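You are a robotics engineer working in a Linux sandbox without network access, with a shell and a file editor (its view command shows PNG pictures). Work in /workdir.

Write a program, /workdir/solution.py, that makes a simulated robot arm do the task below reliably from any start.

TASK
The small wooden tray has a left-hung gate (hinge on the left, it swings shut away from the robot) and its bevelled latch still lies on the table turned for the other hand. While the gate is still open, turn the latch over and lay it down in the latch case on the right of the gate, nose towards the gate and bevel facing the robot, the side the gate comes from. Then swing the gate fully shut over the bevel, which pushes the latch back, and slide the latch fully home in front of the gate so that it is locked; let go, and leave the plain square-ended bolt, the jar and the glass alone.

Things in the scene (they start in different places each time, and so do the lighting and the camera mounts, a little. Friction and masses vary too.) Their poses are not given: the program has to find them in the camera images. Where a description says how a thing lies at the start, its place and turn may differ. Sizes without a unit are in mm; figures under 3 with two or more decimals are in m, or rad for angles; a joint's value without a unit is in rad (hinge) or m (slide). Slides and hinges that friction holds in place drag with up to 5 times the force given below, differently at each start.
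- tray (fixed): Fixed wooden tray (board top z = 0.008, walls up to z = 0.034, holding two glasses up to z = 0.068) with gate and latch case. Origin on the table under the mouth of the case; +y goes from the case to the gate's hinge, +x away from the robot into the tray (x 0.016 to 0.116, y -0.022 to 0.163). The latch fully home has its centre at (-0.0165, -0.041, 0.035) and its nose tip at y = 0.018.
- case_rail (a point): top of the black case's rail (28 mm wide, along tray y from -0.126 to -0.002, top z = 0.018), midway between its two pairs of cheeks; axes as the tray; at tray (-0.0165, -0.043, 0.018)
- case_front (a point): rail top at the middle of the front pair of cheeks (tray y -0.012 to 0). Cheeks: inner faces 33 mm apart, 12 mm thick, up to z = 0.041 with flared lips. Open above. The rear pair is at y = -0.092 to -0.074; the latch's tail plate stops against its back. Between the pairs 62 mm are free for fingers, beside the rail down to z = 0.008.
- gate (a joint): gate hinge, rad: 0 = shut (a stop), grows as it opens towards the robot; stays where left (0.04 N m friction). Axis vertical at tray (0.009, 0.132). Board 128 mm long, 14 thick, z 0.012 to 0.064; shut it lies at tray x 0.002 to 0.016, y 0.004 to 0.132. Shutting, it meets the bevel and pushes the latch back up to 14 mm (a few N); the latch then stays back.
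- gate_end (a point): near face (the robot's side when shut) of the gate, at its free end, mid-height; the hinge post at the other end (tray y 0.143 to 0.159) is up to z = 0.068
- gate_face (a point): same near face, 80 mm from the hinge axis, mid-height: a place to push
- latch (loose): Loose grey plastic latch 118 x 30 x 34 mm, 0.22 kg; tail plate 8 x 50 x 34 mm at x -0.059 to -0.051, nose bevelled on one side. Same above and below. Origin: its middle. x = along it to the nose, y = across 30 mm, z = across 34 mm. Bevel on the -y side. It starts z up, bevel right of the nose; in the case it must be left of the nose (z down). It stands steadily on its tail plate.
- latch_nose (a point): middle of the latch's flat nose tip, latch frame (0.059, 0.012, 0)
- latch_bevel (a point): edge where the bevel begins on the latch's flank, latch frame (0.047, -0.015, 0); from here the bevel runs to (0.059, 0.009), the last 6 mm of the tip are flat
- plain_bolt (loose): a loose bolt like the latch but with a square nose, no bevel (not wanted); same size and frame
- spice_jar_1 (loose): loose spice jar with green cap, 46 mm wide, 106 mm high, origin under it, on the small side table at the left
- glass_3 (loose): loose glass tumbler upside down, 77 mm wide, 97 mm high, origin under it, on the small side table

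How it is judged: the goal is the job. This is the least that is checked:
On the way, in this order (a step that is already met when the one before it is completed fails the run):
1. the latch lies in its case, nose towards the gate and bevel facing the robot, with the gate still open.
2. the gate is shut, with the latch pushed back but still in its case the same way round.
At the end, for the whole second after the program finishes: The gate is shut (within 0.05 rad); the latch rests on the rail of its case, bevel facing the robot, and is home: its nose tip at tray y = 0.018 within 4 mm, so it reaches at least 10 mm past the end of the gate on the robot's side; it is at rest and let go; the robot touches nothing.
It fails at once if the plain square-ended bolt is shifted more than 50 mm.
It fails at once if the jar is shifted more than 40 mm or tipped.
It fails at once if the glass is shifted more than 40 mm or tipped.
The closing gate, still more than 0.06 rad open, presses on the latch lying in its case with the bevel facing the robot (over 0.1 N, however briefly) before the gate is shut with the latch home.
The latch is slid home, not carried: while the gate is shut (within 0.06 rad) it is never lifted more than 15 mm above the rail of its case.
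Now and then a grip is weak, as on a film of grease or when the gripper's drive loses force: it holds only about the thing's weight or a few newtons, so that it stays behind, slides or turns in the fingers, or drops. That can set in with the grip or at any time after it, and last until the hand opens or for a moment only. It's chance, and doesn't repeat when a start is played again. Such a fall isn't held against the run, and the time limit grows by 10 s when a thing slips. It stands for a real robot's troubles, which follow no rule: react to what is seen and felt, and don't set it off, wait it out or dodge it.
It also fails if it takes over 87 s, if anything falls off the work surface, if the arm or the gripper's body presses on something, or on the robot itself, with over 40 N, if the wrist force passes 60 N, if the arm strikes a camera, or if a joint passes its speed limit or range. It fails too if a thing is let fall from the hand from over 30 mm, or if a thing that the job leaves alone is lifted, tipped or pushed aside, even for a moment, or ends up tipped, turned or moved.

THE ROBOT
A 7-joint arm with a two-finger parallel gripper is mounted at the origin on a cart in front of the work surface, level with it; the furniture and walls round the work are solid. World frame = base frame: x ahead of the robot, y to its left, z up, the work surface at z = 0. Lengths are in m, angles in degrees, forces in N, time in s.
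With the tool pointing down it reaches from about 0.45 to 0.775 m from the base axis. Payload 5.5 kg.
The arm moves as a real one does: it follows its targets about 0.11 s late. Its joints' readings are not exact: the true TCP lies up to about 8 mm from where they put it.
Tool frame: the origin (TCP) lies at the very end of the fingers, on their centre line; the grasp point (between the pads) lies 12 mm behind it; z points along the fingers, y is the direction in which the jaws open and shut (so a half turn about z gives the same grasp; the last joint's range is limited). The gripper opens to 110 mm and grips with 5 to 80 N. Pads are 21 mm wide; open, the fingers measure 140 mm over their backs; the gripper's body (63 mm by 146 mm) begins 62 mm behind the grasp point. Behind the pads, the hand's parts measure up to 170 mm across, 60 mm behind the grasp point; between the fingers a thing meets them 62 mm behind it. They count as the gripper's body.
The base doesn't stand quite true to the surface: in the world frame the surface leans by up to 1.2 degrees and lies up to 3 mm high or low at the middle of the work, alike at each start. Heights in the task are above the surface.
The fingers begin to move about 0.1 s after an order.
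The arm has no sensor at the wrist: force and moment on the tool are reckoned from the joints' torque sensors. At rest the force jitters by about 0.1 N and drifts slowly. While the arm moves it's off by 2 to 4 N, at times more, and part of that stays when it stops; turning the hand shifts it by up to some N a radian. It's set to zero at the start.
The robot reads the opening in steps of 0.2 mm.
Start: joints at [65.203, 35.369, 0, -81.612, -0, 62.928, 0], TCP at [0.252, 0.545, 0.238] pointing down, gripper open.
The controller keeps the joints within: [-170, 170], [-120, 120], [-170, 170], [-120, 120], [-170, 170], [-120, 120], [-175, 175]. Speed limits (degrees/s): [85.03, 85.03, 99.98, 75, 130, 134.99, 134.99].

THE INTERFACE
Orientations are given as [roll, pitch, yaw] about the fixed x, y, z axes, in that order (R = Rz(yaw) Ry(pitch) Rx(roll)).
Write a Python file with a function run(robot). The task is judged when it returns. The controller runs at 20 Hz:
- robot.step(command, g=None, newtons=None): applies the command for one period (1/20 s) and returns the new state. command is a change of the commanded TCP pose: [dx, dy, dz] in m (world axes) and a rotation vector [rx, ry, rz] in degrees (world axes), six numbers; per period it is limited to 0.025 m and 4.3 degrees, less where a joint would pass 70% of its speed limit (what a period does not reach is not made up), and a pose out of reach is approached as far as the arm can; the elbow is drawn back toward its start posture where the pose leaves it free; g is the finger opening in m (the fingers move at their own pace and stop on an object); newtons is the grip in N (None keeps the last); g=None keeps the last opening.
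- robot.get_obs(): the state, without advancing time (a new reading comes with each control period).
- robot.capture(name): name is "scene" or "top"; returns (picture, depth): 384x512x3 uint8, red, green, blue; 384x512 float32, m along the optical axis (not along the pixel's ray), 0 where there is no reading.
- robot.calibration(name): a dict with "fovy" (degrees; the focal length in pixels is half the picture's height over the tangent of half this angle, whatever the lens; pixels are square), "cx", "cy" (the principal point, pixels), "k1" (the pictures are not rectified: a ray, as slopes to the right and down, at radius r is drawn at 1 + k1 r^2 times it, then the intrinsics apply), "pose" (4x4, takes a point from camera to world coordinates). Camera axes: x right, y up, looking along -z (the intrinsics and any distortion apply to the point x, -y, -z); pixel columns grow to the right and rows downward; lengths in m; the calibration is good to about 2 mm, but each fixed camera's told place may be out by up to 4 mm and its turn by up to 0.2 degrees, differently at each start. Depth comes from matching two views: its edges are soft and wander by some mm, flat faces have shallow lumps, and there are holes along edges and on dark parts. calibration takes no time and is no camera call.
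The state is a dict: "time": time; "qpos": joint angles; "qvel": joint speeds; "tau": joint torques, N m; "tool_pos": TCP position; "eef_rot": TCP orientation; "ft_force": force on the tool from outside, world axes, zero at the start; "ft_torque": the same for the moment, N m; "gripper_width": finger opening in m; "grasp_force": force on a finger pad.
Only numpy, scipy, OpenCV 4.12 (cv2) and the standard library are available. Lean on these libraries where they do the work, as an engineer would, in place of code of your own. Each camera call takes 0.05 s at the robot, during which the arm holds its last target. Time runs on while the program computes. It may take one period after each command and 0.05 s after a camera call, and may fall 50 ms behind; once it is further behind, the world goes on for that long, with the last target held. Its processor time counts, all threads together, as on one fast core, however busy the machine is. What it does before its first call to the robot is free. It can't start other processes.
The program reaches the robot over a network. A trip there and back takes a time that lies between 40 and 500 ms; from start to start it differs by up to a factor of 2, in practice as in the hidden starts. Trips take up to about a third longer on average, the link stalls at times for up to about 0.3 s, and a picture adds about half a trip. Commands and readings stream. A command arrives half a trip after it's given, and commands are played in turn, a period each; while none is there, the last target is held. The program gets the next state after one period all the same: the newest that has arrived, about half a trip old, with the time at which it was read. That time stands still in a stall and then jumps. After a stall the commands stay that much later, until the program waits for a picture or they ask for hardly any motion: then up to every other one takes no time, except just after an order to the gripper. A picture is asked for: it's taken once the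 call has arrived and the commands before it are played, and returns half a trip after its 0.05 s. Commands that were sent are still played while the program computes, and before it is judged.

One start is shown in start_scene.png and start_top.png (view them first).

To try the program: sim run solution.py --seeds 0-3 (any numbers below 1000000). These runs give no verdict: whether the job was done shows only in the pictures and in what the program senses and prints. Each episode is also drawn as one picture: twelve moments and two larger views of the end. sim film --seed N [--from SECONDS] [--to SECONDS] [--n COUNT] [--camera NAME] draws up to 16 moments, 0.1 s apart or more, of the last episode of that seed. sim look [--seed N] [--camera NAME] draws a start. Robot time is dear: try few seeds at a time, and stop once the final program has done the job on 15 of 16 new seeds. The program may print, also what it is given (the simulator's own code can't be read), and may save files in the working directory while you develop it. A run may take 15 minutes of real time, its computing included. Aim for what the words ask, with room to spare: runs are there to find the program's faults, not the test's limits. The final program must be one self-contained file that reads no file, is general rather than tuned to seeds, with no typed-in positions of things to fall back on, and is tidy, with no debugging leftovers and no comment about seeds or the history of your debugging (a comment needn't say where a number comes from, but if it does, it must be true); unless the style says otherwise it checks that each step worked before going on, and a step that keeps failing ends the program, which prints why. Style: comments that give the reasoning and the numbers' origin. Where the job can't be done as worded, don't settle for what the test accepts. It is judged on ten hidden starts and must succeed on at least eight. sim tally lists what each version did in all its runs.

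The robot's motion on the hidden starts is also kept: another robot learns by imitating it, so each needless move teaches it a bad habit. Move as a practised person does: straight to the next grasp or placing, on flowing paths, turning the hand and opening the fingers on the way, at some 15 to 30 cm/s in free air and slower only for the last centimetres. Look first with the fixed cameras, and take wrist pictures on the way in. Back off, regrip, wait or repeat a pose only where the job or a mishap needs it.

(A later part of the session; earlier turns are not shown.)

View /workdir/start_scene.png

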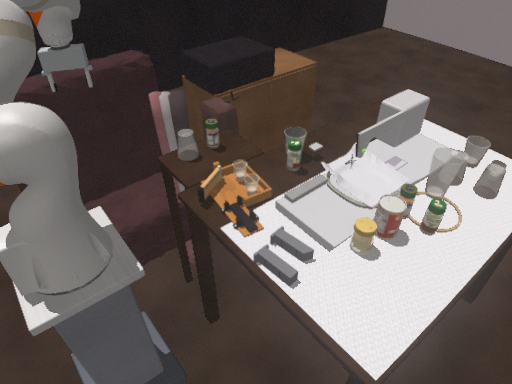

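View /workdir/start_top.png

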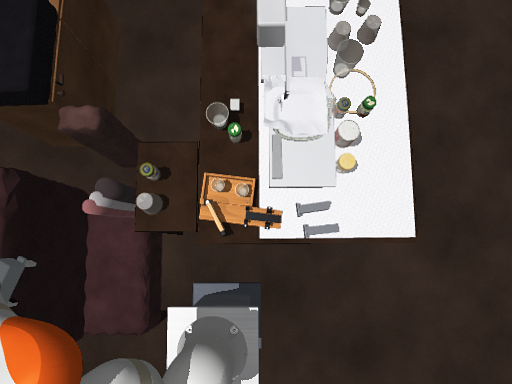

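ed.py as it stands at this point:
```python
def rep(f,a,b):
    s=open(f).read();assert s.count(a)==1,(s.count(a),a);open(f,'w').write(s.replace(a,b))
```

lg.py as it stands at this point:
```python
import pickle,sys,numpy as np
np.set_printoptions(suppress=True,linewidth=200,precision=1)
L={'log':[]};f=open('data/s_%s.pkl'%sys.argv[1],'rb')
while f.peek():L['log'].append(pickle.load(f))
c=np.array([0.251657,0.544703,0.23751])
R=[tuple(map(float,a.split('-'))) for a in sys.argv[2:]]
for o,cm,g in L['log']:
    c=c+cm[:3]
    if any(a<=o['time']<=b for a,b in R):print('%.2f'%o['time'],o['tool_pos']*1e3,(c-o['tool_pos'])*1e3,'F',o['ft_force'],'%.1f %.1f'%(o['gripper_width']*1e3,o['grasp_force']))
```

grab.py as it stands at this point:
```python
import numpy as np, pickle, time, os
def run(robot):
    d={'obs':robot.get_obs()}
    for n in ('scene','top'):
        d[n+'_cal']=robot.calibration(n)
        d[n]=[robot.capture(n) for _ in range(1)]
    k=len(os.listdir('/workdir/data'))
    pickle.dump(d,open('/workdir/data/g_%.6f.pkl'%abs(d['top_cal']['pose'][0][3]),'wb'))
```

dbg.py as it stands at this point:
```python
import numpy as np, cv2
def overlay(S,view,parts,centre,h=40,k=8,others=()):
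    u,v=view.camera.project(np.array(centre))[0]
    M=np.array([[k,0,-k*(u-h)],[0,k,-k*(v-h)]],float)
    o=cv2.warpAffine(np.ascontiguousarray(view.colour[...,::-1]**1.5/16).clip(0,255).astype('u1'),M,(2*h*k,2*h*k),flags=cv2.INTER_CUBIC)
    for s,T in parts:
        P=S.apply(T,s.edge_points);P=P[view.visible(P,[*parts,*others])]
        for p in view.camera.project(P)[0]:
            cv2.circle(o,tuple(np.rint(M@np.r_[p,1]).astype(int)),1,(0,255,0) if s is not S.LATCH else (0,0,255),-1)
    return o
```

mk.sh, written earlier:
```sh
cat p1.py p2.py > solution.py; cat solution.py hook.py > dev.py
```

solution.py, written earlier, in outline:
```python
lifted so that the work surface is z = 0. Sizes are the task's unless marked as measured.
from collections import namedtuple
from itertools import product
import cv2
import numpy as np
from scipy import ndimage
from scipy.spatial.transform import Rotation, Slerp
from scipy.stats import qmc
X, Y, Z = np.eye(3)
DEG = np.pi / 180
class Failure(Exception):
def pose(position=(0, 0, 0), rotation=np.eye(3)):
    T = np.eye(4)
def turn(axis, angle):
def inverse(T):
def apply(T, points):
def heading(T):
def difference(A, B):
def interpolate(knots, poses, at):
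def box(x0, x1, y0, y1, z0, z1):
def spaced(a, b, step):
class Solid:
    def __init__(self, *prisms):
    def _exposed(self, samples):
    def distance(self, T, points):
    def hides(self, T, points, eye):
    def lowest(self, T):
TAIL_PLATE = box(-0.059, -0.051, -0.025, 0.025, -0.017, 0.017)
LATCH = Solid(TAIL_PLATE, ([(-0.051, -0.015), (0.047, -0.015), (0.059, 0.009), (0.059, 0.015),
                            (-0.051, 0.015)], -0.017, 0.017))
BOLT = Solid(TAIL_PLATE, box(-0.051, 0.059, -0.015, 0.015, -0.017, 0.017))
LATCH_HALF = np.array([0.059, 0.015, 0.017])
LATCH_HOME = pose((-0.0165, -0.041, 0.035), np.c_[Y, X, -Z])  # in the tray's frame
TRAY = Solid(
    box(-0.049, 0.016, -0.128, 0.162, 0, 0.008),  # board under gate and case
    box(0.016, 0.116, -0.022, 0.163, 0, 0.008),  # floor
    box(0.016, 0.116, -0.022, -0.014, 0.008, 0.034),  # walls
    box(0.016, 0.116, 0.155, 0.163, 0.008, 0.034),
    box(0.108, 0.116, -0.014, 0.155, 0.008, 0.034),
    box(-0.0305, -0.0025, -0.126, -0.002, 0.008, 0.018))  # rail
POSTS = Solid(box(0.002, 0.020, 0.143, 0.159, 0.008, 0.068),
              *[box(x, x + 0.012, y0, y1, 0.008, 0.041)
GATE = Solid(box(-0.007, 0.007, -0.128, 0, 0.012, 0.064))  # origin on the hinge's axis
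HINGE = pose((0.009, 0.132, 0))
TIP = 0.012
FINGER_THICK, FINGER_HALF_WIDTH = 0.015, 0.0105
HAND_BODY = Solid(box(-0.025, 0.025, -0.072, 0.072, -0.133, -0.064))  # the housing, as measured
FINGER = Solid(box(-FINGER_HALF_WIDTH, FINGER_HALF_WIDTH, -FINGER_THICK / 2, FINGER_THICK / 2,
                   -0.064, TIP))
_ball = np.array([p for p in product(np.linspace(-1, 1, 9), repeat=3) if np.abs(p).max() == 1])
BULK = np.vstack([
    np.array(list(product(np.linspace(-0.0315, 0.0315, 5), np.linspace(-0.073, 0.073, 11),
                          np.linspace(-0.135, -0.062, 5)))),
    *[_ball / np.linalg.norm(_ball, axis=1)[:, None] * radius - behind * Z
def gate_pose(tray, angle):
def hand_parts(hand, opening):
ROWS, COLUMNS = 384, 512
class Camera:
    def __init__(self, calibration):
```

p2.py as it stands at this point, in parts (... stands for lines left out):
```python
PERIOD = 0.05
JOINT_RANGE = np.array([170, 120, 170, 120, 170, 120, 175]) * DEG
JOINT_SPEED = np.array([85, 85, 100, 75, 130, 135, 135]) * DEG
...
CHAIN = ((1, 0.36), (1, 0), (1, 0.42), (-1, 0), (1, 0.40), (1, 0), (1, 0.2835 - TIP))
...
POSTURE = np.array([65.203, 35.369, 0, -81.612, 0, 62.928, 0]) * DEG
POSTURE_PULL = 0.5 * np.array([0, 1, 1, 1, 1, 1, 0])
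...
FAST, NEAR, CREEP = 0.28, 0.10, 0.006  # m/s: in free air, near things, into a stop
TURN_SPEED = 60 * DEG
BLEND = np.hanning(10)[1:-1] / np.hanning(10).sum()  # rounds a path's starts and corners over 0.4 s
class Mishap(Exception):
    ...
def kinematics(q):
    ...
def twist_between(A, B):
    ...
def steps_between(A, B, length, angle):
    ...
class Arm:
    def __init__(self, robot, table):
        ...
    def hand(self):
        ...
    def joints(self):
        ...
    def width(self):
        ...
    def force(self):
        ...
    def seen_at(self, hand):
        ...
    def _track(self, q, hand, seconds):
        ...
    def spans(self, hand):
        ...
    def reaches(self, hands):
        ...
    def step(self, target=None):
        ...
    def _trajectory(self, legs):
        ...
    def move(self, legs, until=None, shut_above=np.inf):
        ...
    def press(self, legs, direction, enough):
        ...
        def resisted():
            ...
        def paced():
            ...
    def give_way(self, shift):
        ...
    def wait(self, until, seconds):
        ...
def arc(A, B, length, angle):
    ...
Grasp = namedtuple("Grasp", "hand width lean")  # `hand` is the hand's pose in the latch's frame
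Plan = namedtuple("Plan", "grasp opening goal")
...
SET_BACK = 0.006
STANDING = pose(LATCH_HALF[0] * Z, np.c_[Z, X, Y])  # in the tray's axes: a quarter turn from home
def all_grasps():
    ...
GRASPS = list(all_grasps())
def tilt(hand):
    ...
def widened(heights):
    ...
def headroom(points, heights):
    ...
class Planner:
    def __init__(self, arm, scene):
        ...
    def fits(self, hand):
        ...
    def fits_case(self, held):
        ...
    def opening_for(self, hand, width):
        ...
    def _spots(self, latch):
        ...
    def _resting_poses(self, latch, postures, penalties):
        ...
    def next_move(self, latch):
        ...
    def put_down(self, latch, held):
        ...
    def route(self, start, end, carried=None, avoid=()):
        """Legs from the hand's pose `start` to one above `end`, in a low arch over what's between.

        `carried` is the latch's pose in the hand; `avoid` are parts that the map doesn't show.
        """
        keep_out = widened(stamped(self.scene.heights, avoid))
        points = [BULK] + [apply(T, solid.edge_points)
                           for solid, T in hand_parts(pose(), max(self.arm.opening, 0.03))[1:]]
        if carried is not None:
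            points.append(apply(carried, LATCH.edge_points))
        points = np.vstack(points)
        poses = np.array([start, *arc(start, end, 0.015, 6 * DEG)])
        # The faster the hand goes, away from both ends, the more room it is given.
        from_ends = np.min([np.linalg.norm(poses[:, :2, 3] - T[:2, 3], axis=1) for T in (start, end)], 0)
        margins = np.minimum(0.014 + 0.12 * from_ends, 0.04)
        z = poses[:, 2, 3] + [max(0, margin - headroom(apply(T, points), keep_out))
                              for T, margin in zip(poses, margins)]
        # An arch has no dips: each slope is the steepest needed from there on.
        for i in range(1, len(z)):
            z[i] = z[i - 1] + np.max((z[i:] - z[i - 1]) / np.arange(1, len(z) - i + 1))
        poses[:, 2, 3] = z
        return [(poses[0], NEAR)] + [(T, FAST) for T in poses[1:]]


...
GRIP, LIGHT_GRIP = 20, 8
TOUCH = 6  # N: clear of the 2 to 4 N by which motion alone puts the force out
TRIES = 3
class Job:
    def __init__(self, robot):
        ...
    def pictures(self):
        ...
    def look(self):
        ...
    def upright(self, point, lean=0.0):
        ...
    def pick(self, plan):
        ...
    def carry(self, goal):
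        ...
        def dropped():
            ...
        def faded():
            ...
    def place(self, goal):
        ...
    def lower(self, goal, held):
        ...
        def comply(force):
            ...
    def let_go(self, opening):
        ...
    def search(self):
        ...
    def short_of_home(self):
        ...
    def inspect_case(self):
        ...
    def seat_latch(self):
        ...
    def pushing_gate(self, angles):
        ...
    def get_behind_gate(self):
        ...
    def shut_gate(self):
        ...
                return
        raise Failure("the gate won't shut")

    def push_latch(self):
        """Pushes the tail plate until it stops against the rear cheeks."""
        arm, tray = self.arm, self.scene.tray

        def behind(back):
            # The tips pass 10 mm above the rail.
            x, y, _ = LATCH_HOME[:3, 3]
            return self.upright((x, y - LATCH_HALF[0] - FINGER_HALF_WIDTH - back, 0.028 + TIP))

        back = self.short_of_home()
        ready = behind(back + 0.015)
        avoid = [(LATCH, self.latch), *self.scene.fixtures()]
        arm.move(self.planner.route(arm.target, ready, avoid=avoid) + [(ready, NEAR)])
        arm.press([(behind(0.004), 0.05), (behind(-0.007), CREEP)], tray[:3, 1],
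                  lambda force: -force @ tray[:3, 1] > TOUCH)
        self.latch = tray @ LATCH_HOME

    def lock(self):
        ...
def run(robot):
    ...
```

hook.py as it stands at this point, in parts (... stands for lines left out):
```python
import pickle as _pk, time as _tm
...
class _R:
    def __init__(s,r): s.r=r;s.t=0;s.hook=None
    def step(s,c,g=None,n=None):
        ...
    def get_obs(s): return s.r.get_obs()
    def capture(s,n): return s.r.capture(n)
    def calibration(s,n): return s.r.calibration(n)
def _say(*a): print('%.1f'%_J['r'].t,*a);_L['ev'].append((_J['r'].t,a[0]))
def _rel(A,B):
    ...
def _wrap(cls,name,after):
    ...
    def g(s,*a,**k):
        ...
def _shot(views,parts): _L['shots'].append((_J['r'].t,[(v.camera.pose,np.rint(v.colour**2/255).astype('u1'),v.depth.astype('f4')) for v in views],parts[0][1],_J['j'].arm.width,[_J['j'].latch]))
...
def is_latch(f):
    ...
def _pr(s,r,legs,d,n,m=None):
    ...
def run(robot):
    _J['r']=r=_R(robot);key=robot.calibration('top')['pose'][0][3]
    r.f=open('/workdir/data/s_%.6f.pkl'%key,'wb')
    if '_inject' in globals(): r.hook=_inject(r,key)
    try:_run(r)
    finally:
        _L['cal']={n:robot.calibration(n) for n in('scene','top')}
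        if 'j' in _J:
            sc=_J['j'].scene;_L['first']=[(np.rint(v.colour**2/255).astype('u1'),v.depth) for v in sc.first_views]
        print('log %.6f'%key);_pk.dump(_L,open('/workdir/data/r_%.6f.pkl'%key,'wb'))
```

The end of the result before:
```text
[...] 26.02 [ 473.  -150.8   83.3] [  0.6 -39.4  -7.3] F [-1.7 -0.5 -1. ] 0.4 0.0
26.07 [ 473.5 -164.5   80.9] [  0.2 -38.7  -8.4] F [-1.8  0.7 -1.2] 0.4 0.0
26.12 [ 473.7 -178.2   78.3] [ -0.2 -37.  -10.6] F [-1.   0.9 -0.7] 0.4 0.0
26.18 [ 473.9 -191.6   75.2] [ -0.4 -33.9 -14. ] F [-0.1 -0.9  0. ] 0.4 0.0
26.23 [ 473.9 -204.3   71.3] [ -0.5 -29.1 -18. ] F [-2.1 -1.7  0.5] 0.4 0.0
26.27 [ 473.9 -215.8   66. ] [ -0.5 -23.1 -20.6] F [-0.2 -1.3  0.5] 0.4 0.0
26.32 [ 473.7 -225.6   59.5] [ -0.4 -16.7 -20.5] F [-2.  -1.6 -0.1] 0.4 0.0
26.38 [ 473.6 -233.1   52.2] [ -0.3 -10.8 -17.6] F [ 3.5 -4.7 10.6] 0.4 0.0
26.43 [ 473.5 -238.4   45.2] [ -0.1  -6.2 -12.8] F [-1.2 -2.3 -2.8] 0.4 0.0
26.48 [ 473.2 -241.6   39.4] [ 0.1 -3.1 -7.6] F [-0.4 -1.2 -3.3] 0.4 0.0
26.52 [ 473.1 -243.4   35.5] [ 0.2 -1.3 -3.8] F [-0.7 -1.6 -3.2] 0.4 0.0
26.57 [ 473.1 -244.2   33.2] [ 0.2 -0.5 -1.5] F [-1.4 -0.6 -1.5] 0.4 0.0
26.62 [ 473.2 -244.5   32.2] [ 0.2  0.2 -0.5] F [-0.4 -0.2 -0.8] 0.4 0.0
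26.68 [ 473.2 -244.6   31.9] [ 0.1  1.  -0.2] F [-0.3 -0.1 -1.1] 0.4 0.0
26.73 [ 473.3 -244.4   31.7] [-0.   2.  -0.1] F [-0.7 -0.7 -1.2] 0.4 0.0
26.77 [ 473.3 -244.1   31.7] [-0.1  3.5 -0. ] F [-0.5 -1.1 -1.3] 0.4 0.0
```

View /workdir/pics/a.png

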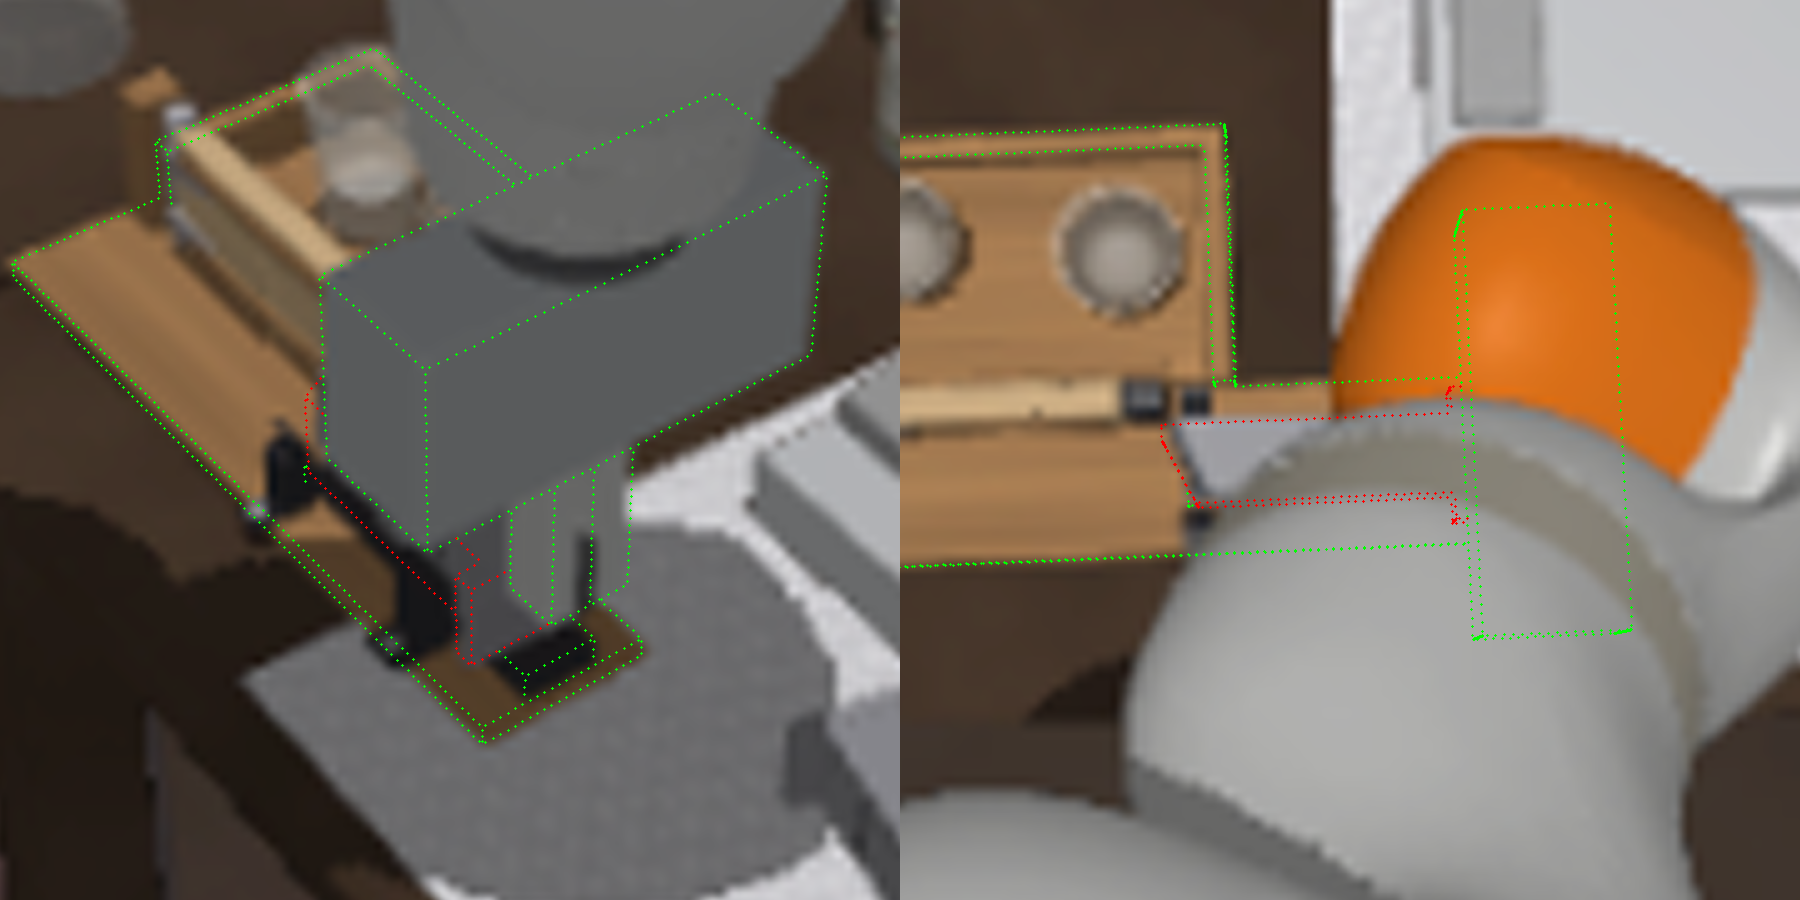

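```bash
cd /workdir; python3 - <<'E'
from ed import rep
f='p2.py'
rep(f,"""        # An arch has no dips""","""        # Each pose is as high as its neighbours need, so the legs between them are clear too.
        z = ndimage.maximum_filter1d(z, 3)
        # An arch has no dips""")
rep(f,"""        return [(poses[0], NEAR)] + [(T, FAST) for T in poses[1:]]""","""        # Slowing towards the ends keeps the corners there from being rounded by more than 6 mm.
        return list(zip(poses, np.minimum(1.2 * NEAR + 4 * from_ends, FAST)))""")
rep(f,"""                           for solid, T in hand_parts(pose(), max(self.arm.opening, 0.03))[1:]]""","""                           for solid, T in hand_parts(pose(), self.arm.opening)[1:]]""")
rep('hook.py',"        print('log %.6f'%key)","""        F=np.array([o['ft_force'] for o,_,_ in _L['log']]);T=np.array([o['time'] for o,_,_ in _L['log']]);pt=np.array([t for t,e in _L['ev'] if e=='press']+[-9])
        print('spikes',[(round(float(t),1),round(float(d))) for t,d in zip(T[1:],np.linalg.norm(np.diff(F,axis=0),axis=1)) if d>5 and abs(pt-t).min()>.5])
        print('log %.6f'%key)""")
E
sh mk.sh; cat > t8.py <<'E'
import solution as S,pickle,glob,numpy as np
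from solution import *
class R:
    def __init__(s,d):s.d=d
    def calibration(s,n):return s.d[n+'_cal']
    def capture(s,n):return s.d[n][0]
    def get_obs(s):return dict(s.d['obs'])
for f in sorted(glob.glob('data/g*')):
    j=Job(R(pickle.load(open(f,'rb'))));a=j.arm;sc=j.scene;pl=j.planner;out=[]
    ob=pl.obstacles
    def go(legs,w,things,carried=None,cut=None):
        q=a.joints;m=1;tr=a._trajectory(legs)
        for T in tr:
            q=a._track(q,T,.05);P=[apply(U,s.edge_points) for s,U in hand_parts(T,w)]+[apply(T,BULK)]
            if carried is not None:P.append(apply(T@carried,LATCH.edge_points))
            P=np.vstack(P);m=min(m,*[s.distance(U,P).min() for s,U in things],HAND_BODY.distance(T,ob).min())
        a.state['qpos']=q/DEG;a.target=T;out.append('%4.1f(%.1fs)'%(m*1e3,len(tr)/20))
    p=pl.next_move(j.latch);a.opening=p.opening;h=j.latch@p.grasp.hand;r=h@pose(-.055*Z)
    go(pl.route(a.target,r,avoid=[(LATCH,j.latch)])+[(r,.1)],p.opening,sc.fixtures()+[(LATCH,j.latch)]);go([(h,.1)],p.opening,sc.fixtures())
    c=inverse(p.grasp.hand);h=p.goal@p.grasp.hand;a.opening=0;go(pl.route(a.target,h,c)+[(h,.1)],.03,sc.fixtures(),c)
    p2=pl.next_move(p.goal);go([(p.goal@p2.grasp.hand,.1)],p2.opening,sc.fixtures());c=inverse(p2.grasp.hand);h=p2.goal@p2.grasp.hand
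    go(pl.route(a.target,h,c),.03,sc.fixtures(),c);out.append('hover %.0f'%((a.target-h)[2,3]*1e3));a.target=pose(.03*Z)@h;j.latch=p2.goal;a.opening=.042
    r,=j.pushing_gate([sc.gate_angle+.17]);go(pl.route(h,r,avoid=[(LATCH,j.latch)])+[(r,.1)],0,sc.fixtures())
    a.target=j.pushing_gate([.07])[0];sc.gate_angle=0;a.opening=0;j.latch=sc.tray@LATCH_HOME@pose(-.014*X);r=j.upright((-.0165,-.1105-.029,.04))
    go(pl.route(a.target,r,avoid=[(LATCH,j.latch),*sc.fixtures()])+[(r,.1)],0,[(LATCH,j.latch),(BOLT,sc.bolt)])
    print(f[7:15],*out)
E
OMP_NUM_THREADS=1 python3 t8.py
```

```text
0.325959 16.2(5.0s) 16.2(0.9s) 16.4(2.5s) 26.7(2.5s) 17.0(2.9s) hover 43 14.0(1.6s) 12.8(1.9s)
0.328632 15.2(4.5s) 11.4(0.9s) 13.8(2.5s) 24.6(2.6s) 16.7(2.5s) hover 43 13.4(1.6s) 12.9(1.9s)
0.331043 15.2(4.8s) 18.9(0.9s) 18.9(2.5s) 21.9(2.4s) 16.8(2.8s) hover 43 13.6(1.6s) 13.0(1.9s)
0.335050 16.2(4.5s) 14.3(0.9s) 14.4(2.5s) 20.5(2.6s) 17.2(2.6s) hover 43 13.3(1.6s) 12.5(1.9s)
0.336604 15.2(4.8s)  5.9(0.9s) 12.2(2.2s) 11.9(2.4s) 17.9(3.0s) hover 43 13.8(1.6s) 12.6(1.9s)
0.337737 18.2(5.2s) 38.7(0.9s) 26.7(2.5s) 25.8(2.5s) 18.7(3.1s) hover 42 13.7(1.6s) 13.2(1.9s)
0.341085 16.2(4.6s) 22.2(0.9s) 22.2(2.4s) 28.7(2.5s) 17.0(2.6s) hover 43 14.0(1.6s) 12.2(1.9s)
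0.343176 15.2(4.8s) 16.2(0.9s) 16.4(2.5s) 17.2(2.4s) 18.0(2.9s) hover 43 13.9(1.6s) 13.1(1.9s)
0.349648 15.2(4.5s) 11.0(0.9s) 15.9(2.6s) 16.3(2.6s) 16.4(2.5s) hover 43 13.6(1.6s) 13.0(1.9s)
0.354465 15.2(4.7s) 12.8(0.9s) 17.3(2.3s) 12.2(2.4s) 13.2(2.7s) hover 43 14.2(1.6s) 12.0(1.9s)
0.354696 15.2(4.8s) 17.5(0.9s) 30.4(2.5s) 22.7(2.6s) 19.3(2.8s) hover 42 12.9(1.6s) 12.4(2.0s)
0.354699 15.2(4.6s) 14.2(0.9s) 16.1(2.5s) 24.5(2.6s) 17.0(2.7s) hover 43 13.7(1.6s) 12.0(1.9s)
0.356642 15.2(4.6s) 14.6(0.9s) 14.7(2.6s) 19.1(2.8s) 17.4(2.8s) hover 43 13.3(1.6s) 12.9(1.9s)
0.356780 15.2(4.5s)  8.4(0.9s) 15.3(2.5s) 21.9(2.6s) 17.7(2.5s) hover 43 13.7(1.6s) 12.2(1.9s)
0.356996 16.2(4.5s) 21.3(0.9s) 24.3(2.5s) 26.7(2.6s) 17.6(2.6s) hover 43 13.4(1.6s) 12.9(1.9s)
0.359355 15.2(4.8s) 25.3(0.9s) 26.5(2.2s) 25.6(2.4s) 19.7(3.0s) hover 43 13.5(1.6s) 12.9(1.9s)
```

```bash
cd /workdir; python3 - <<'E'
from ed import rep
f='p2.py'
rep(f,"""        def behind(back):
            # The tips pass 10 mm above the rail.
""","""        def behind(back, tips=0.029):  # 11 mm above the rail
""")
rep(f,"- back, 0.028 + TIP))","- back, tips + TIP))")
rep(f,"ready = behind(back + 0.015)","ready = behind(back + 0.015, 0.044)  # past the tray's end, stay higher than the plain bolt")
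rep(f,"""arm.press([(behind(0.004), 0.05), (behind(-0.007), CREEP)], tray[:3, 1],
                  lambda""","""legs = [(behind(back + 0.007), NEAR), (behind(0.005), 0.05), (behind(-0.007), CREEP)]
        arm.press(legs, tray[:3, 1], lambda""")
E
sh mk.sh; sim run dev.py --seeds 5-9 | grep -v drawn
```

```text
seed 5: ran (31.62 s, 0.97 s of it while the program computed)
  peaks (forces smoothed over 0.04 s; joint_speed as a share of its limit): {'wrist_N': 30.25, 'joint_speed': 0.61}
  printed:
    0.0 plan [ 424.1 -363.7   17. ] lean 40 open 0.06 goal [ 432. -352.   59.] 0.02
    7.1 picked err [-2.3  6.3 -1.3] q=0.72/0.52/186 w 0.0299
    9.5 held err [-5.6  1.5  0.9] [0.5 0.  1.1] [0.  0.6 0. ] q=0.64/0.62/232 0.05
    10.6 press True short of end 8.6 dF [-2.6  0.4 13.2] Fx -0.8 0.7 err [-5.6  1.5  0.9]
    10.8 plan [ 432. -352.   59.] lean 30 open 0.06 goal [ 491.7 -109.1   35. ] 0.02
    14.6 picked err [-2.2  4.7 -0.2] q=0.72/0.29/120 w 0.0299
    17.4 held err [-4.8  0.9  0.3] [2.1 0.  0.3] [-0.   0.3 -0. ] q=0.71/0.69/207 0.05
    20.2 press True short of end 2.6 dF [-2.7  3.2 16.4] Fx -0.6 2.4 err [-4.8  0.9  0.3]
    22.3 case err [-5.1 -1.4 -0.3] [-5.9  0.   2.8] [0.  0.4 0. ] gate 0.735 q=0.76/0.82/279
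    24.9 press True short of end 6.2 dF [-16.   -0.9  10.6] Fx -5.8 0.0 err [-5.1 -1.4 -0.3]
    25.4 case err [-3.6  1.4 -2.7] [-12.9  -0.    2.2] [ 0.   1.4 -0. ] gate 0.025 q=0.74/0.82/247
    27.2 press True short of end 4.7 dF [-21.6   2.7  19.5] Fx -8.5 0.9 err [-3.6  1.4 -2.7]
    27.7 case err [-3.9  1.1 -2.8] [-12.8  -0.    2.1] [0.  1.8 0. ] gate 0.025 q=0.74/0.82/245
    29.5 press True short of end 5.0 dF [-23.5   2.3  21.6] Fx -10.1 0.4 err [-3.9  1.1 -2.8]
    30.0 case err [-5.2  0.4 -1.9] [-12.9  -0.2   2.1] [0.  1.5 0. ] gate 0.025 q=0.75/0.85/245
    Giving up: the gate won't shut.
    spikes [(3.8, 7), (3.9, 11), (14.6, 9), (14.6, 8), (15.5, 9)]
    log 0.332135
seed 6: ran (33.6 s, 1.06 s of it while the program computed)
  peaks (forces smoothed over 0.04 s; joint_speed as a share of its limit): {'wrist_N': 17.81, 'joint_speed': 0.61}
  printed:
    0.0 plan [ 506.7 -447.2   17. ] lean 35 open 0.058 goal [ 496. -432.   59.] 0.02
    7.7 picked err [ 1.4  1.7 -4.5] q=0.66/0.80/249 w 0.0301
    10.0 held err [-2.9  0.9  0.7] [ 0.8  0.  -0.8] [-0.  -0.3 -0. ] q=0.64/0.74/261 0.05
    11.6 press True short of end 6.6 dF [ 1.2  2.5 14. ] Fx -1.2 1.3 err [-2.9  0.9  0.7]
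    11.8 plan [ 496. -432.   59.] lean 30 open 0.06 goal [ 484.  -144.7   35. ] 0.02
    15.6 picked err [ 1.1  0.6 -0.1] q=0.64/0.46/158 w 0.0299
    18.7 held err [-3.4 -0.   3.4] [ 1.9 -0.  -0.1] [ 0.  -1.1 -0. ] q=0.66/0.67/218 0.05
    21.7 press True short of end 4.3 dF [-2.6  3.8 18.2] Fx -1.0 1.3 err [-3.4 -0.   3.4]
    24.0 case err [-3.   1.8  0.4] [-5.5  0.2  1.2] [-0.   0.1  0. ] gate 1.085 q=0.71/0.82/281
    26.8 press True short of end 6.8 dF [-12.9   1.8   4.5] Fx -4.7 0.0 err [-3.   1.8  0.4]
    27.2 case err [-1.5  1.5 -0.7] [-11.    0.6   1.1] [0.  1.3 0. ] gate 0.006 q=0.68/0.77/270
    31.0 press True short of end 7.1 dF [  0.3 -14.7  -1.8] Fx -1.4 2.0 err [-1.5  1.5 -0.7]
    32.0 case err [-0.9  3.  -2.1] [2.9 0.  1.5] [-0.   0.7  0. ] gate 0.018 q=0.68/0.84/185
    The gate is shut and the latch is home.
    spikes [(7.7, 5), (7.8, 5), (17.3, 8)]
    log 0.340806
seed 7: ran (32.4 s, 0.99 s of it while the program computed)
  peaks (forces smoothed over 0.04 s; joint_speed as a share of its limit): {'wrist_N': 21.11, 'joint_speed': 0.61}
  printed:
    0.0 plan [ 513.5 -321.3   17. ] lean 40 open 0.043 goal [ 496. -272.   59.] 0.02
    7.0 picked err [-0.7  4.9 -3.4] q=0.71/0.74/292 w 0.0299
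    9.6 held err [-4.4  1.2 -1.4] [-1.1 -0.   3.2] [ 0. -0.  0.] q=0.59/0.79/234 0.05
    10.9 press True short of end 7.7 dF [-2.5  1.2 12.8] Fx -0.6 0.9 err [-4.4  1.2 -1.4]
    11.1 plan [ 496. -272.   59.] lean 30 open 0.06 goal [ 485.3 -102.5   35. ] 0.02
    15.3 picked err [ 0.1  3.5 -4.1] q=0.73/0.77/167 w 0.0299
    18.0 held err [-3.3  1.5 -2.6] [ 1.   0.  -0.8] [ 0.  -0.7  0. ] q=0.66/0.65/205 0.06
    20.6 press True short of end 4.1 dF [-2.1  4.  17.5] Fx -0.8 2.9 err [-3.3  1.5 -2.6]
    22.7 case err [-3.8  1.7 -1.3] [-5.5 -0.1  1.3] [0.  0.3 0. ] gate 0.826 q=0.72/0.79/288
    25.5 press True short of end 6.5 dF [-15.2   0.8  13.7] Fx -4.0 0.6 err [-3.8  1.7 -1.3]
    26.0 case err [-2.6  3.7 -3.7] [-11.7  -0.6   0.3] [0.  2.5 0. ] gate 0.018 q=0.66/0.80/241
    29.8 press True short of end 7.1 dF [ -0.7 -11.   -2.2] Fx -0.0 1.9 err [-2.6  3.7 -3.7]
    30.8 case err [-1.9  3.5 -3.8] [ 2.9 -0.2  2.5] [ 0.   0.8 -0. ] gate 0.007 q=0.63/0.82/198
    The gate is shut and the latch is home.
    spikes []
    log 0.358880
seed 8: stopped at 2.40 s: the program stopped with an error, or used up its computing time (2.4 s, 2.16 s of it while the program computed)
  peaks (forces smoothed over 0.04 s; joint_speed as a share of its limit): {'wrist_N': 0.03, 'joint_speed': 0.0}
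  printed:
    Traceback (most recent call last):
      File "/workdir/dev.py", line 1296, in run
        print('spikes',[(round(float(t),1),round(float(d))) for t,d in zip(T[1:],np.linalg.norm(np.diff(F,axis=0),axis=1)) if d>5 and abs(pt-t).min()>.5])
                                                                                 ~~~~~~~~~~~~~~^^^^^^^^^^^^^^^^^^^^^^^^^^
    numpy.exceptions.AxisError: axis 1 is out of bounds for array of dimension 1
    Giving up: there is no way to grasp the latch and turn it where it lies.
seed 9: ran (32.04 s, 1.05 s of it while the program computed)
  peaks (forces smoothed over 0.04 s; joint_speed as a share of its limit): {'wrist_N': 18.34, 'joint_speed': 0.61}
  printed:
    0.0 plan [ 485.5 -410.7   17. ] lean 40 open 0.056 goal [ 496. -416.   59.] 0.02
    7.1 picked err [ 4.6  5.1 -4.3] q=0.72/0.80/177 w 0.0301
    9.2 held err [ 0.5  2.5 -1.2] [-0.  0.  1.] [-0.  -0.1 -0. ] q=0.67/0.71/264 0.06
    10.6 press True short of end 7.1 dF [ 0.4  2.5 14.2] Fx -0.5 0.5 err [ 0.5  2.5 -1.2]
    10.8 plan [ 496. -416.   59.] lean 30 open 0.06 goal [ 507.3 -147.2   35. ] 0.02
    14.3 picked err [ 4.2  3.6 -2.7] q=0.72/0.34/142 w 0.0299
    17.2 held err [ 1.8  2.7 -0.7] [-10.9   0.    0.8] [-0.  0.  0.] q=0.70/0.66/230 0.06
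    The latch slid 11 mm and turned 0 degrees.
    18.1 held err [ 2.1  2.3 -1.1] [-0.1  0.  -0. ] [-0.  -0.7  0. ] q=0.71/0.70/229 0.05
    20.9 press True short of end 1.8 dF [2.6 1.2 6.2] Fx -0.6 7.3 err [ 1.4  2.2 -1.1]
    23.0 case err [ 1.9 -0.  -1. ] [-5.6  0.1  2.6] [ 0.   0.6 -0. ] gate 0.945 q=0.76/0.82/295
    25.9 press True short of end 6.0 dF [-13.   -3.    7.3] Fx -4.2 0.2 err [ 1.9 -0.  -1. ]
    26.4 case err [ 2.1  1.3 -1.8] [-12.5   1.2   2.6] [0.  1.8 0. ] gate 0.012 q=0.73/0.78/226
    29.5 press True short of end 10.7 dF [  0.8 -11.3  -1.5] Fx -1.4 1.0 err [ 2.1  1.3 -1.8]
    30.4 case err [ 3.6  3.  -5.1] [-0.3  0.6  2.5] [0.  1.1 0. ] gate -0.004 q=0.73/0.82/173
    The gate is shut and the latch is home.
    spikes [(7.1, 6), (7.2, 7), (19.5, 9), (19.5, 5)]
    log 0.328535
5 run
```

```bash
cd /workdir; python3 lg.py 0.332135 3.5-4.1 14.5-14.7 15.2-15.6;python3 lg.py 0.340806 7.6-7.9 17-17.4;  sim run grab.py --seeds 8 >/dev/null; f=$(ls -t data/g_*|head -1); echo $f; python3 - $f <<'E'
import solution as S,pickle,sys
from solution import *
from dbg import overlay
d=pickle.load(open(sys.argv[1],'rb'))
vs=[View(Camera(d[n+'_cal']),*d[n][0]) for n in('scene','top')];sc=Scene(vs)
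print(sc.latch,sc.bolt[:3,3])
i,j=cells(sc.latch[:3,3]);m=cv2.resize(cv2.applyColorMap((sc.heights[i-35:i+35,j-35:j+35][::-1,::-1]*2500).clip(0,255).astype('u1'),cv2.COLORMAP_TURBO),(640,640),interpolation=0)
cv2.imwrite('pics/a.png',np.hstack([overlay(S,v,[(LATCH,sc.latch),(BOLT,sc.bolt)],sc.latch[:3,3]) for v in vs]+[m]))
E
```

View /workdir/pics/a.png

```text
3.52 [478.2  85.5 190.5] [  5.  -38.8  -7.6] F [-1.  -2.3  0.5] 60.0 0.0
3.58 [480.2  72.  187.9] [  4.2 -38.9  -7.6] F [-0.3 -3.2  1.2] 60.0 0.0
3.62 [481.9  58.5 185.2] [  3.4 -39.   -7.7] F [-0.3 -2.6  0.8] 60.0 0.0
3.67 [483.4  44.9 182.5] [  2.6 -39.   -7.7] F [-0.5 -2.2  0.3] 60.0 0.0
3.68 [483.6  42.6 182.1] [  2.8 -50.4 -10.1] F [-0.3 -2.8  1.6] 60.0 0.0
3.77 [485.4  20.2 177.6] [  1.2 -41.6  -8.4] F [ 0.2 -9.1 -0.3] 60.0 0.0
3.83 [485.9  10.2 175.7] [  0.5 -45.2  -9.3] F [-1.  -8.3 -0.3] 60.0 0.0
3.88 [486.    5.4 174.7] [  0.  -54.  -11.1] F [-0.9  2.2  2.4] 60.0 0.0
3.92 [486.3  -3.1 172.9] [ -0.9 -59.1 -12.3] F [-1.   0.5  0.6] 60.0 0.0
3.98 [486.6 -14.9 170.6] [ -2.1 -60.9 -12.8] F [ 0.  -2.7  1.3] 60.0 0.0
4.03 [486.6 -28.  167.9] [ -3.3 -61.3 -13.1] F [-0.1 -3.3  0.7] 60.0 0.0
4.08 [486.4 -41.4 165.1] [ -4.4 -61.4 -13.4] F [ 0.6 -2.5  0.5] 60.0 0.0
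14.53 [ 432.7 -350.7   54.2] [ 0.  0. -0.] F [-2.2 -8.2 -1.5] 48.5 0.0
14.58 [ 432.7 -350.8   54.2] [-0.  0. -0.] F [  5.6 -10.1   1.4] 30.8 1.1
14.63 [ 432.7 -350.7   54.2] [-0.  -0.  -0.1] F [-1.9 -7.6 -0.4] 29.9 20.0
14.68 [ 432.7 -350.7   54.2] [-0.  -0.   0.1] F [-2.  -7.6 -0.3] 29.9 20.0
15.23 [ 437.9 -336.9   73.4] [ 5.4 15.1  3. ] F [-2.5 -8.4 -3.1] 29.9 20.0
15.26 [ 438.8 -334.4   74. ] [ 6.6 18.4  3. ] F [-1.2 -7.3 -4.4] 29.9 20.0
15.26 [ 438.8 -334.4   74. ] [ 8.7 24.4  3.5] F [-1.2 -7.3 -4.4] 29.9 20.0
15.38 [ 443.8 -321.1   76.2] [ 5.9 17.3  1.7] F [ 0.3 -3.2 -2.3] 29.9 20.0
15.43 [ 445.1 -317.6   77.1] [ 6.8 20.3  1.2] F [ 0.6 -3.  -1.2] 29.9 20.0
15.47 [ 445.5 -316.1   77.1] [ 8.7 25.6  1.5] F [ -3.5 -10.1  -4.4] 29.9 20.0
15.53 [ 446.5 -313.    76.8] [10.  29.4  1.9] F [ -2.1 -10.   -4.5] 29.9 20.0
15.58 [ 448.7 -306.8   77.2] [10.1 30.4  1.6] F [-1.3 -6.9 -3.3] 29.9 20.0
7.64 [ 505.5 -439.5   23.1] [ 0.  0. -0.] F [-1.8  0.   4. ] 57.9 0.0
7.69 [ 505.5 -439.5   23.1] [ 0.  0. -0.] F [-1.9  0.4  4.1] 46.8 0.0
7.74 [ 505.5 -439.5   23.1] [-0.  0. -0.] F [ 1.  -3.9  4.9] 30.1 18.2
7.79 [ 505.5 -439.5   23.1] [ 0.  -0.   0.1] F [-2.1  0.4  4.5] 30.1 19.9
7.84 [ 505.5 -439.5   23.1] [-0.  -0.   0.8] F [-2.1  0.5  4.1] 30.1 19.9
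7.89 [ 505.5 -439.5   23.2] [-0.   0.   2.5] F [-1.8  0.6  2.6] 30.1 19.8
17.04 [ 495.9 -338.3  109.4] [-0.8 20.9  5.8] F [-2.4 -0.7  1.2] 29.9 19.9
17.05 [ 495.9 -337.2  109.8] [-1.  27.7  6.2] F [-0.5  0.3  1.5] 29.9 19.9
17.05 [ 495.9 -337.2  109.8] [-1.3 35.8  6.4] F [-0.5  0.3  1.5] 29.9 19.9
17.05 [ 495.9 -337.2  109.8] [-1.6 44.   6.1] F [-0.5  0.3  1.5] 29.9 19.9
17.24 [ 495.6 -317.7  115.4] [-1.7 32.4 -0. ] F [-1.9  2.3  1.1] 29.9 19.9
17.29 [ 495.3 -317.1  115.4] [-1.8 39.5 -0.9] F [-3.1 -5.1 -1.6] 29.9 19.9
17.34 [ 494.8 -314.3  115.2] [-1.6 43.8 -1.9] F [-1.7 -4.6  0.5] 29.9 19.9
17.39 [ 494.5 -307.9  115.3] [-1.7 44.2 -3.6] F [-1.5 -1.8  0.3] 29.9 19.9
data/g_0.331214.pkl
[[-3.33202687e-01 -9.42855222e-01 -1.15466463e-16  5.17000391e-01]
 [-9.42855222e-01  3.33202687e-01  4.08055604e-17 -3.75123828e-01]
 [ 0.00000000e+00  1.22464680e-16 -1.00000000e+00  1.70000000e-02]
 [ 0.00000000e+00  0.00000000e+00  0.00000000e+00  1.00000000e+00]] [ 0.42359547 -0.36313578  0.017     ]
```

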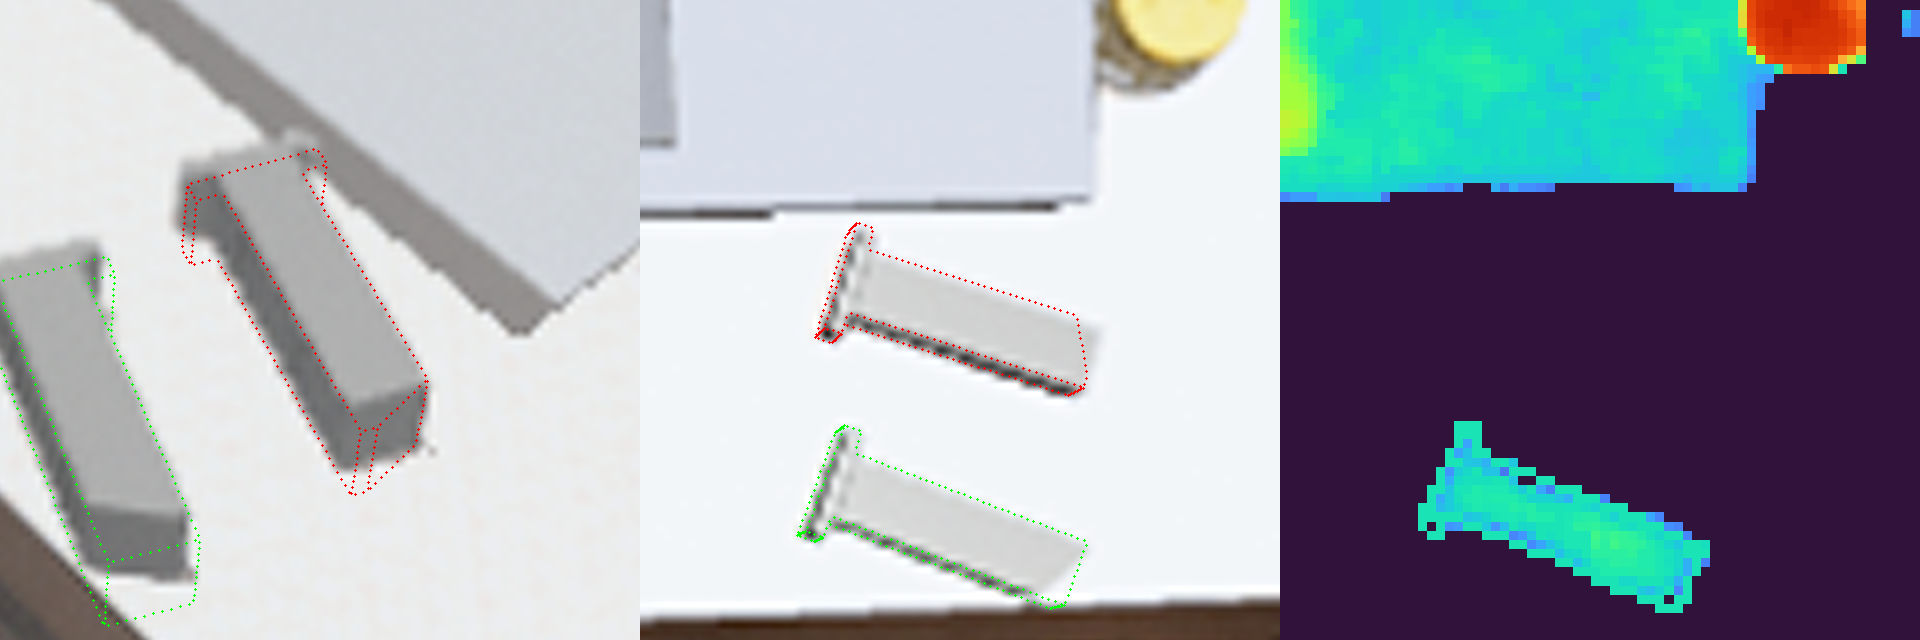

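```bash
cd /workdir; cat > allf.py <<'E'
import glob,pickle,solution as S
def firsts():
    for f in sorted(glob.glob('data/g_*')):
        d=pickle.load(open(f,'rb'));yield f,[S.View(S.Camera(d[n+'_cal']),*d[n][0]) for n in('scene','top')]
    for f in sorted(glob.glob('data/r_*')):
        L=pickle.load(open(f,'rb'));yield f,[S.View(S.Camera(L['cal'][n]),*x) for n,x in zip(('scene','top'),L['first'])]
E
python3 - <<'E'
import solution as S,pickle,sys,allf
from solution import *
from dbg import overlay
np.set_printoptions(suppress=True,linewidth=200,precision=1)
f0=S.fit;R=[]
def fit(v,p,*a,**k):
    r=f0(v,p,*a,**k)
    if p[0][0] is TRAY:R.append((p[0][1],r))
    return r
S.fit=fit
for f,vs in allf.firsts():
    R.clear();sc=Scene(vs);ref=R[1][1].pose
    print(f,(R[0][0]-ref)[:2,3]*1e3,'%.1f'%((heading(R[0][0])-heading(ref))/DEG),*['%s %.1f %.2f |'%((r.pose-ref)[:2,3]*1e3,(heading(r.pose)-heading(ref))/DEG,r.edges) for _,r in R])
    if '331214' in f:cv2.imwrite('pics/a.png',np.hstack([overlay(S,v,sc.fixtures(),sc.tray[:3,3],45,8) for v in vs]))
E
```

View /workdir/pics/a.png

```text
data/g_0.325959.pkl [0.1 1.7] 0.5 [-0.2 -0.5] 0.1 0.80 | [0. 0.] 0.0 0.80 | [-8.3 -3.1] 0.2 0.54 | [-9.4 -3.8] 0.3 0.55 | [-0.4  0.1] 0.2 0.69 |
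data/g_0.328632.pkl [ 3.7 -2. ] 2.7 [ 0.1 -0.2] -0.1 0.79 | [0. 0.] 0.0 0.80 | [-0.6 -3.4] -0.3 0.60 | [-0.8 -2.6] -0.4 0.60 | [0.  0.1] -0.2 0.71 |
data/g_0.331043.pkl [4.8 2. ] 2.3 [ 0.4 -0.1] -0.2 0.80 | [0. 0.] 0.0 0.81 | [2.4 2.2] -0.2 0.64 | [2.3 1.6] -0.1 0.64 | [0.1 0.5] -0.1 0.73 |
data/g_0.331214.pkl [0.  0.2] 0.2 [0.1 0.2] -0.2 0.37 | [0. 0.] 0.0 0.37 | [-1.2 -9.1] -0.6 0.30 | [-0.9 -9.7] -0.3 0.29 | [ 0.1 -0. ] -0.4 0.33 |
data/g_0.335050.pkl [2.4 0.8] -2.3 [0.4 0.4] -0.0 0.77 | [0. 0.] 0.0 0.79 | [ 0.7 -5. ] -0.1 0.62 | [ 0.4 -7.1] -0.3 0.63 | [-0.2  0.7] -0.0 0.71 |
data/g_0.336604.pkl [4.5 0.8] 1.2 [ 0.4 -0.4] -0.0 0.78 | [0. 0.] 0.0 0.78 | [-4.  -0.8] 0.0 0.62 | [-3.6 -1. ] -0.0 0.62 | [-0.  -0.4] -0.1 0.70 |
data/g_0.337737.pkl [2.6 4. ] 0.4 [0.3 0.3] 0.1 0.79 | [0. 0.] 0.0 0.79 | [-0.3 -3.1] -0.2 0.60 | [-0.5 -3.8] -0.2 0.61 | [ 0.4 -0.4] -0.0 0.71 |
data/g_0.341085.pkl [2.2 2.9] 1.8 [0.5 0.4] 0.0 0.79 | [0. 0.] 0.0 0.80 | [-8.2  0.4] -0.2 0.63 | [-8.4  1.1] -0.3 0.63 | [0.5 0.3] -0.0 0.72 |
data/g_0.343176.pkl [2.  3.2] -2.2 [-0.1 -0.5] 0.0 0.81 | [0. 0.] 0.0 0.81 | [-1.4  3.5] -0.4 0.62 | [-1.7  4. ] -0.3 0.63 | [-0.1 -0.5] -0.2 0.72 |
data/g_0.349648.pkl [ 2.3 -2.5] 2.8 [ 0.1 -0.4] 0.1 0.81 | [0. 0.] 0.0 0.82 | [-1.8 -4.7] -0.3 0.64 | [-2.2 -6. ] -0.4 0.64 | [0.5 0.4] -0.0 0.74 |
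data/g_0.354465.pkl [ 1.  -0.3] 2.2 [ 0.2 -0.1] -0.2 0.76 | [0. 0.] 0.0 0.76 | [2.3 1.9] -0.1 0.63 | [2.1 1.4] -0.4 0.63 | [ 0.5 -0. ] -0.0 0.70 |
data/g_0.354696.pkl [2.3 1.8] 2.0 [0.2 0.3] -0.2 0.78 | [0. 0.] 0.0 0.79 | [-0.4  2. ] -0.4 0.66 | [-0.7  2.4] -0.4 0.66 | [0.5 0.2] -0.0 0.72 |
data/g_0.354699.pkl [1.  5.7] -1.8 [0.5 0.2] 0.1 0.79 | [0. 0.] 0.0 0.79 | [-2.8  1.1] -0.1 0.58 | [-2.4  1.9] -0.5 0.58 | [0.5 0.2] -0.0 0.69 |
data/g_0.356642.pkl [1.  3.6] -1.6 [ 0.4 -0.3] 0.0 0.78 | [0. 0.] 0.0 0.79 | [1.2 5.5] -0.1 0.61 | [1.7 5.2] -0.1 0.62 | [-0.4  0.2] -0.0 0.71 |
data/g_0.356780.pkl [3.5 4.6] -1.0 [-0.4 -0.4] -0.0 0.80 | [0. 0.] 0.0 0.81 | [ 1.2 -2.1] -0.0 0.59 | [ 0.5 -3.8] -0.5 0.59 | [ 0.2 -0.5] -0.4 0.70 |
data/g_0.356996.pkl [3.2 2. ] 2.0 [ 0.5 -0. ] -0.2 0.79 | [0. 0.] 0.0 0.79 | [ 1.2 -7.9] -0.2 0.59 | [ 1.7 -7.4] -0.2 0.60 | [-0.  -0.2] -0.2 0.70 |
data/g_0.359355.pkl [-1.5  7.8] -2.7 [-0.3 -0. ] -0.1 0.80 | [0. 0.] 0.0 0.82 | [-2.8  2.5] -0.7 0.59 | [-2.3  2.9] -0.7 0.59 | [-0.2 -0.5] -0.3 0.71 |
data/r_0.328535.pkl [3.8 3. ] 0.3 [0.1 0.4] -0.1 0.81 | [0. 0.] 0.0 0.81 | [-10.6   0.1] 0.3 0.61 | [-10.1   0.3] 0.3 0.62 | [-0.5  0.1] 0.2 0.72 |
data/r_0.332135.pkl [1.3 3.7] -1.4 [ 0.2 -0.3] -0.1 0.80 | [0. 0.] 0.0 0.81 | [-3.2 -3.9] 0.0 0.62 | [-1.9 -3.5] -0.1 0.63 | [0.5 0.4] -0.0 0.72 |
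data/r_0.340806.pkl [2.3 1.6] 2.0 [ 0.4 -0.4] 0.0 0.78 | [0. 0.] 0.0 0.79 | [-2.   0.9] -0.0 0.59 | [-2.1 -1.1] -0.3 0.59 | [ 0.4 -0.7] -0.0 0.70 |
data/r_0.341085.pkl [2.2 2.8] 1.9 [0.5 0.3] 0.1 0.79 | [0. 0.] 0.0 0.80 | [-8.3  0.4] -0.2 0.63 | [-8.5  1.1] -0.3 0.63 | [0.5 0.3] -0.0 0.72 |
data/r_0.354699.pkl [0.6 5.6] -1.7 [0.1 0.1] 0.2 0.78 | [0. 0.] 0.0 0.79 | [-3.1  1.3] -0.3 0.58 | [-3.2  2. ] -0.4 0.58 | [ 0.4 -0. ] -0.0 0.69 |
data/r_0.356642.pkl [1.  3.6] -1.6 [ 0.4 -0.2] 0.0 0.78 | [0. 0.] 0.0 0.79 | [1.2 5.5] -0.1 0.61 | [1.7 5.2] -0.1 0.62 | [-0.4  0.4] -0.0 0.71 |
data/r_0.356996.pkl [3.3 1.8] 2.1 [ 0.5 -0.1] -0.1 0.78 | [0. 0.] 0.0 0.79 | [ 1.5 -7.6] -0.5 0.59 | [ 1.3 -7. ] -0.1 0.60 | [ 0.2 -0.3] -0.2 0.70 |
data/r_0.358816.pkl [2.6 0.1] 2.1 [-0.1  0.5] -0.1 0.81 | [0. 0.] 0.0 0.82 | [0.1 2.1] -0.2 0.62 | [-0.4  1.4] -0.2 0.62 | [-0.3  0.3] -0.1 0.73 |
data/r_0.358880.pkl [2.2 1.4] -0.5 [-0.2  0.5] 0.0 0.79 | [0. 0.] 0.0 0.79 | [-2.2 -0.8] 0.0 0.59 | [-1.4  0. ] -0.3 0.59 | [-0.3  0.4] -0.1 0.70 |
```

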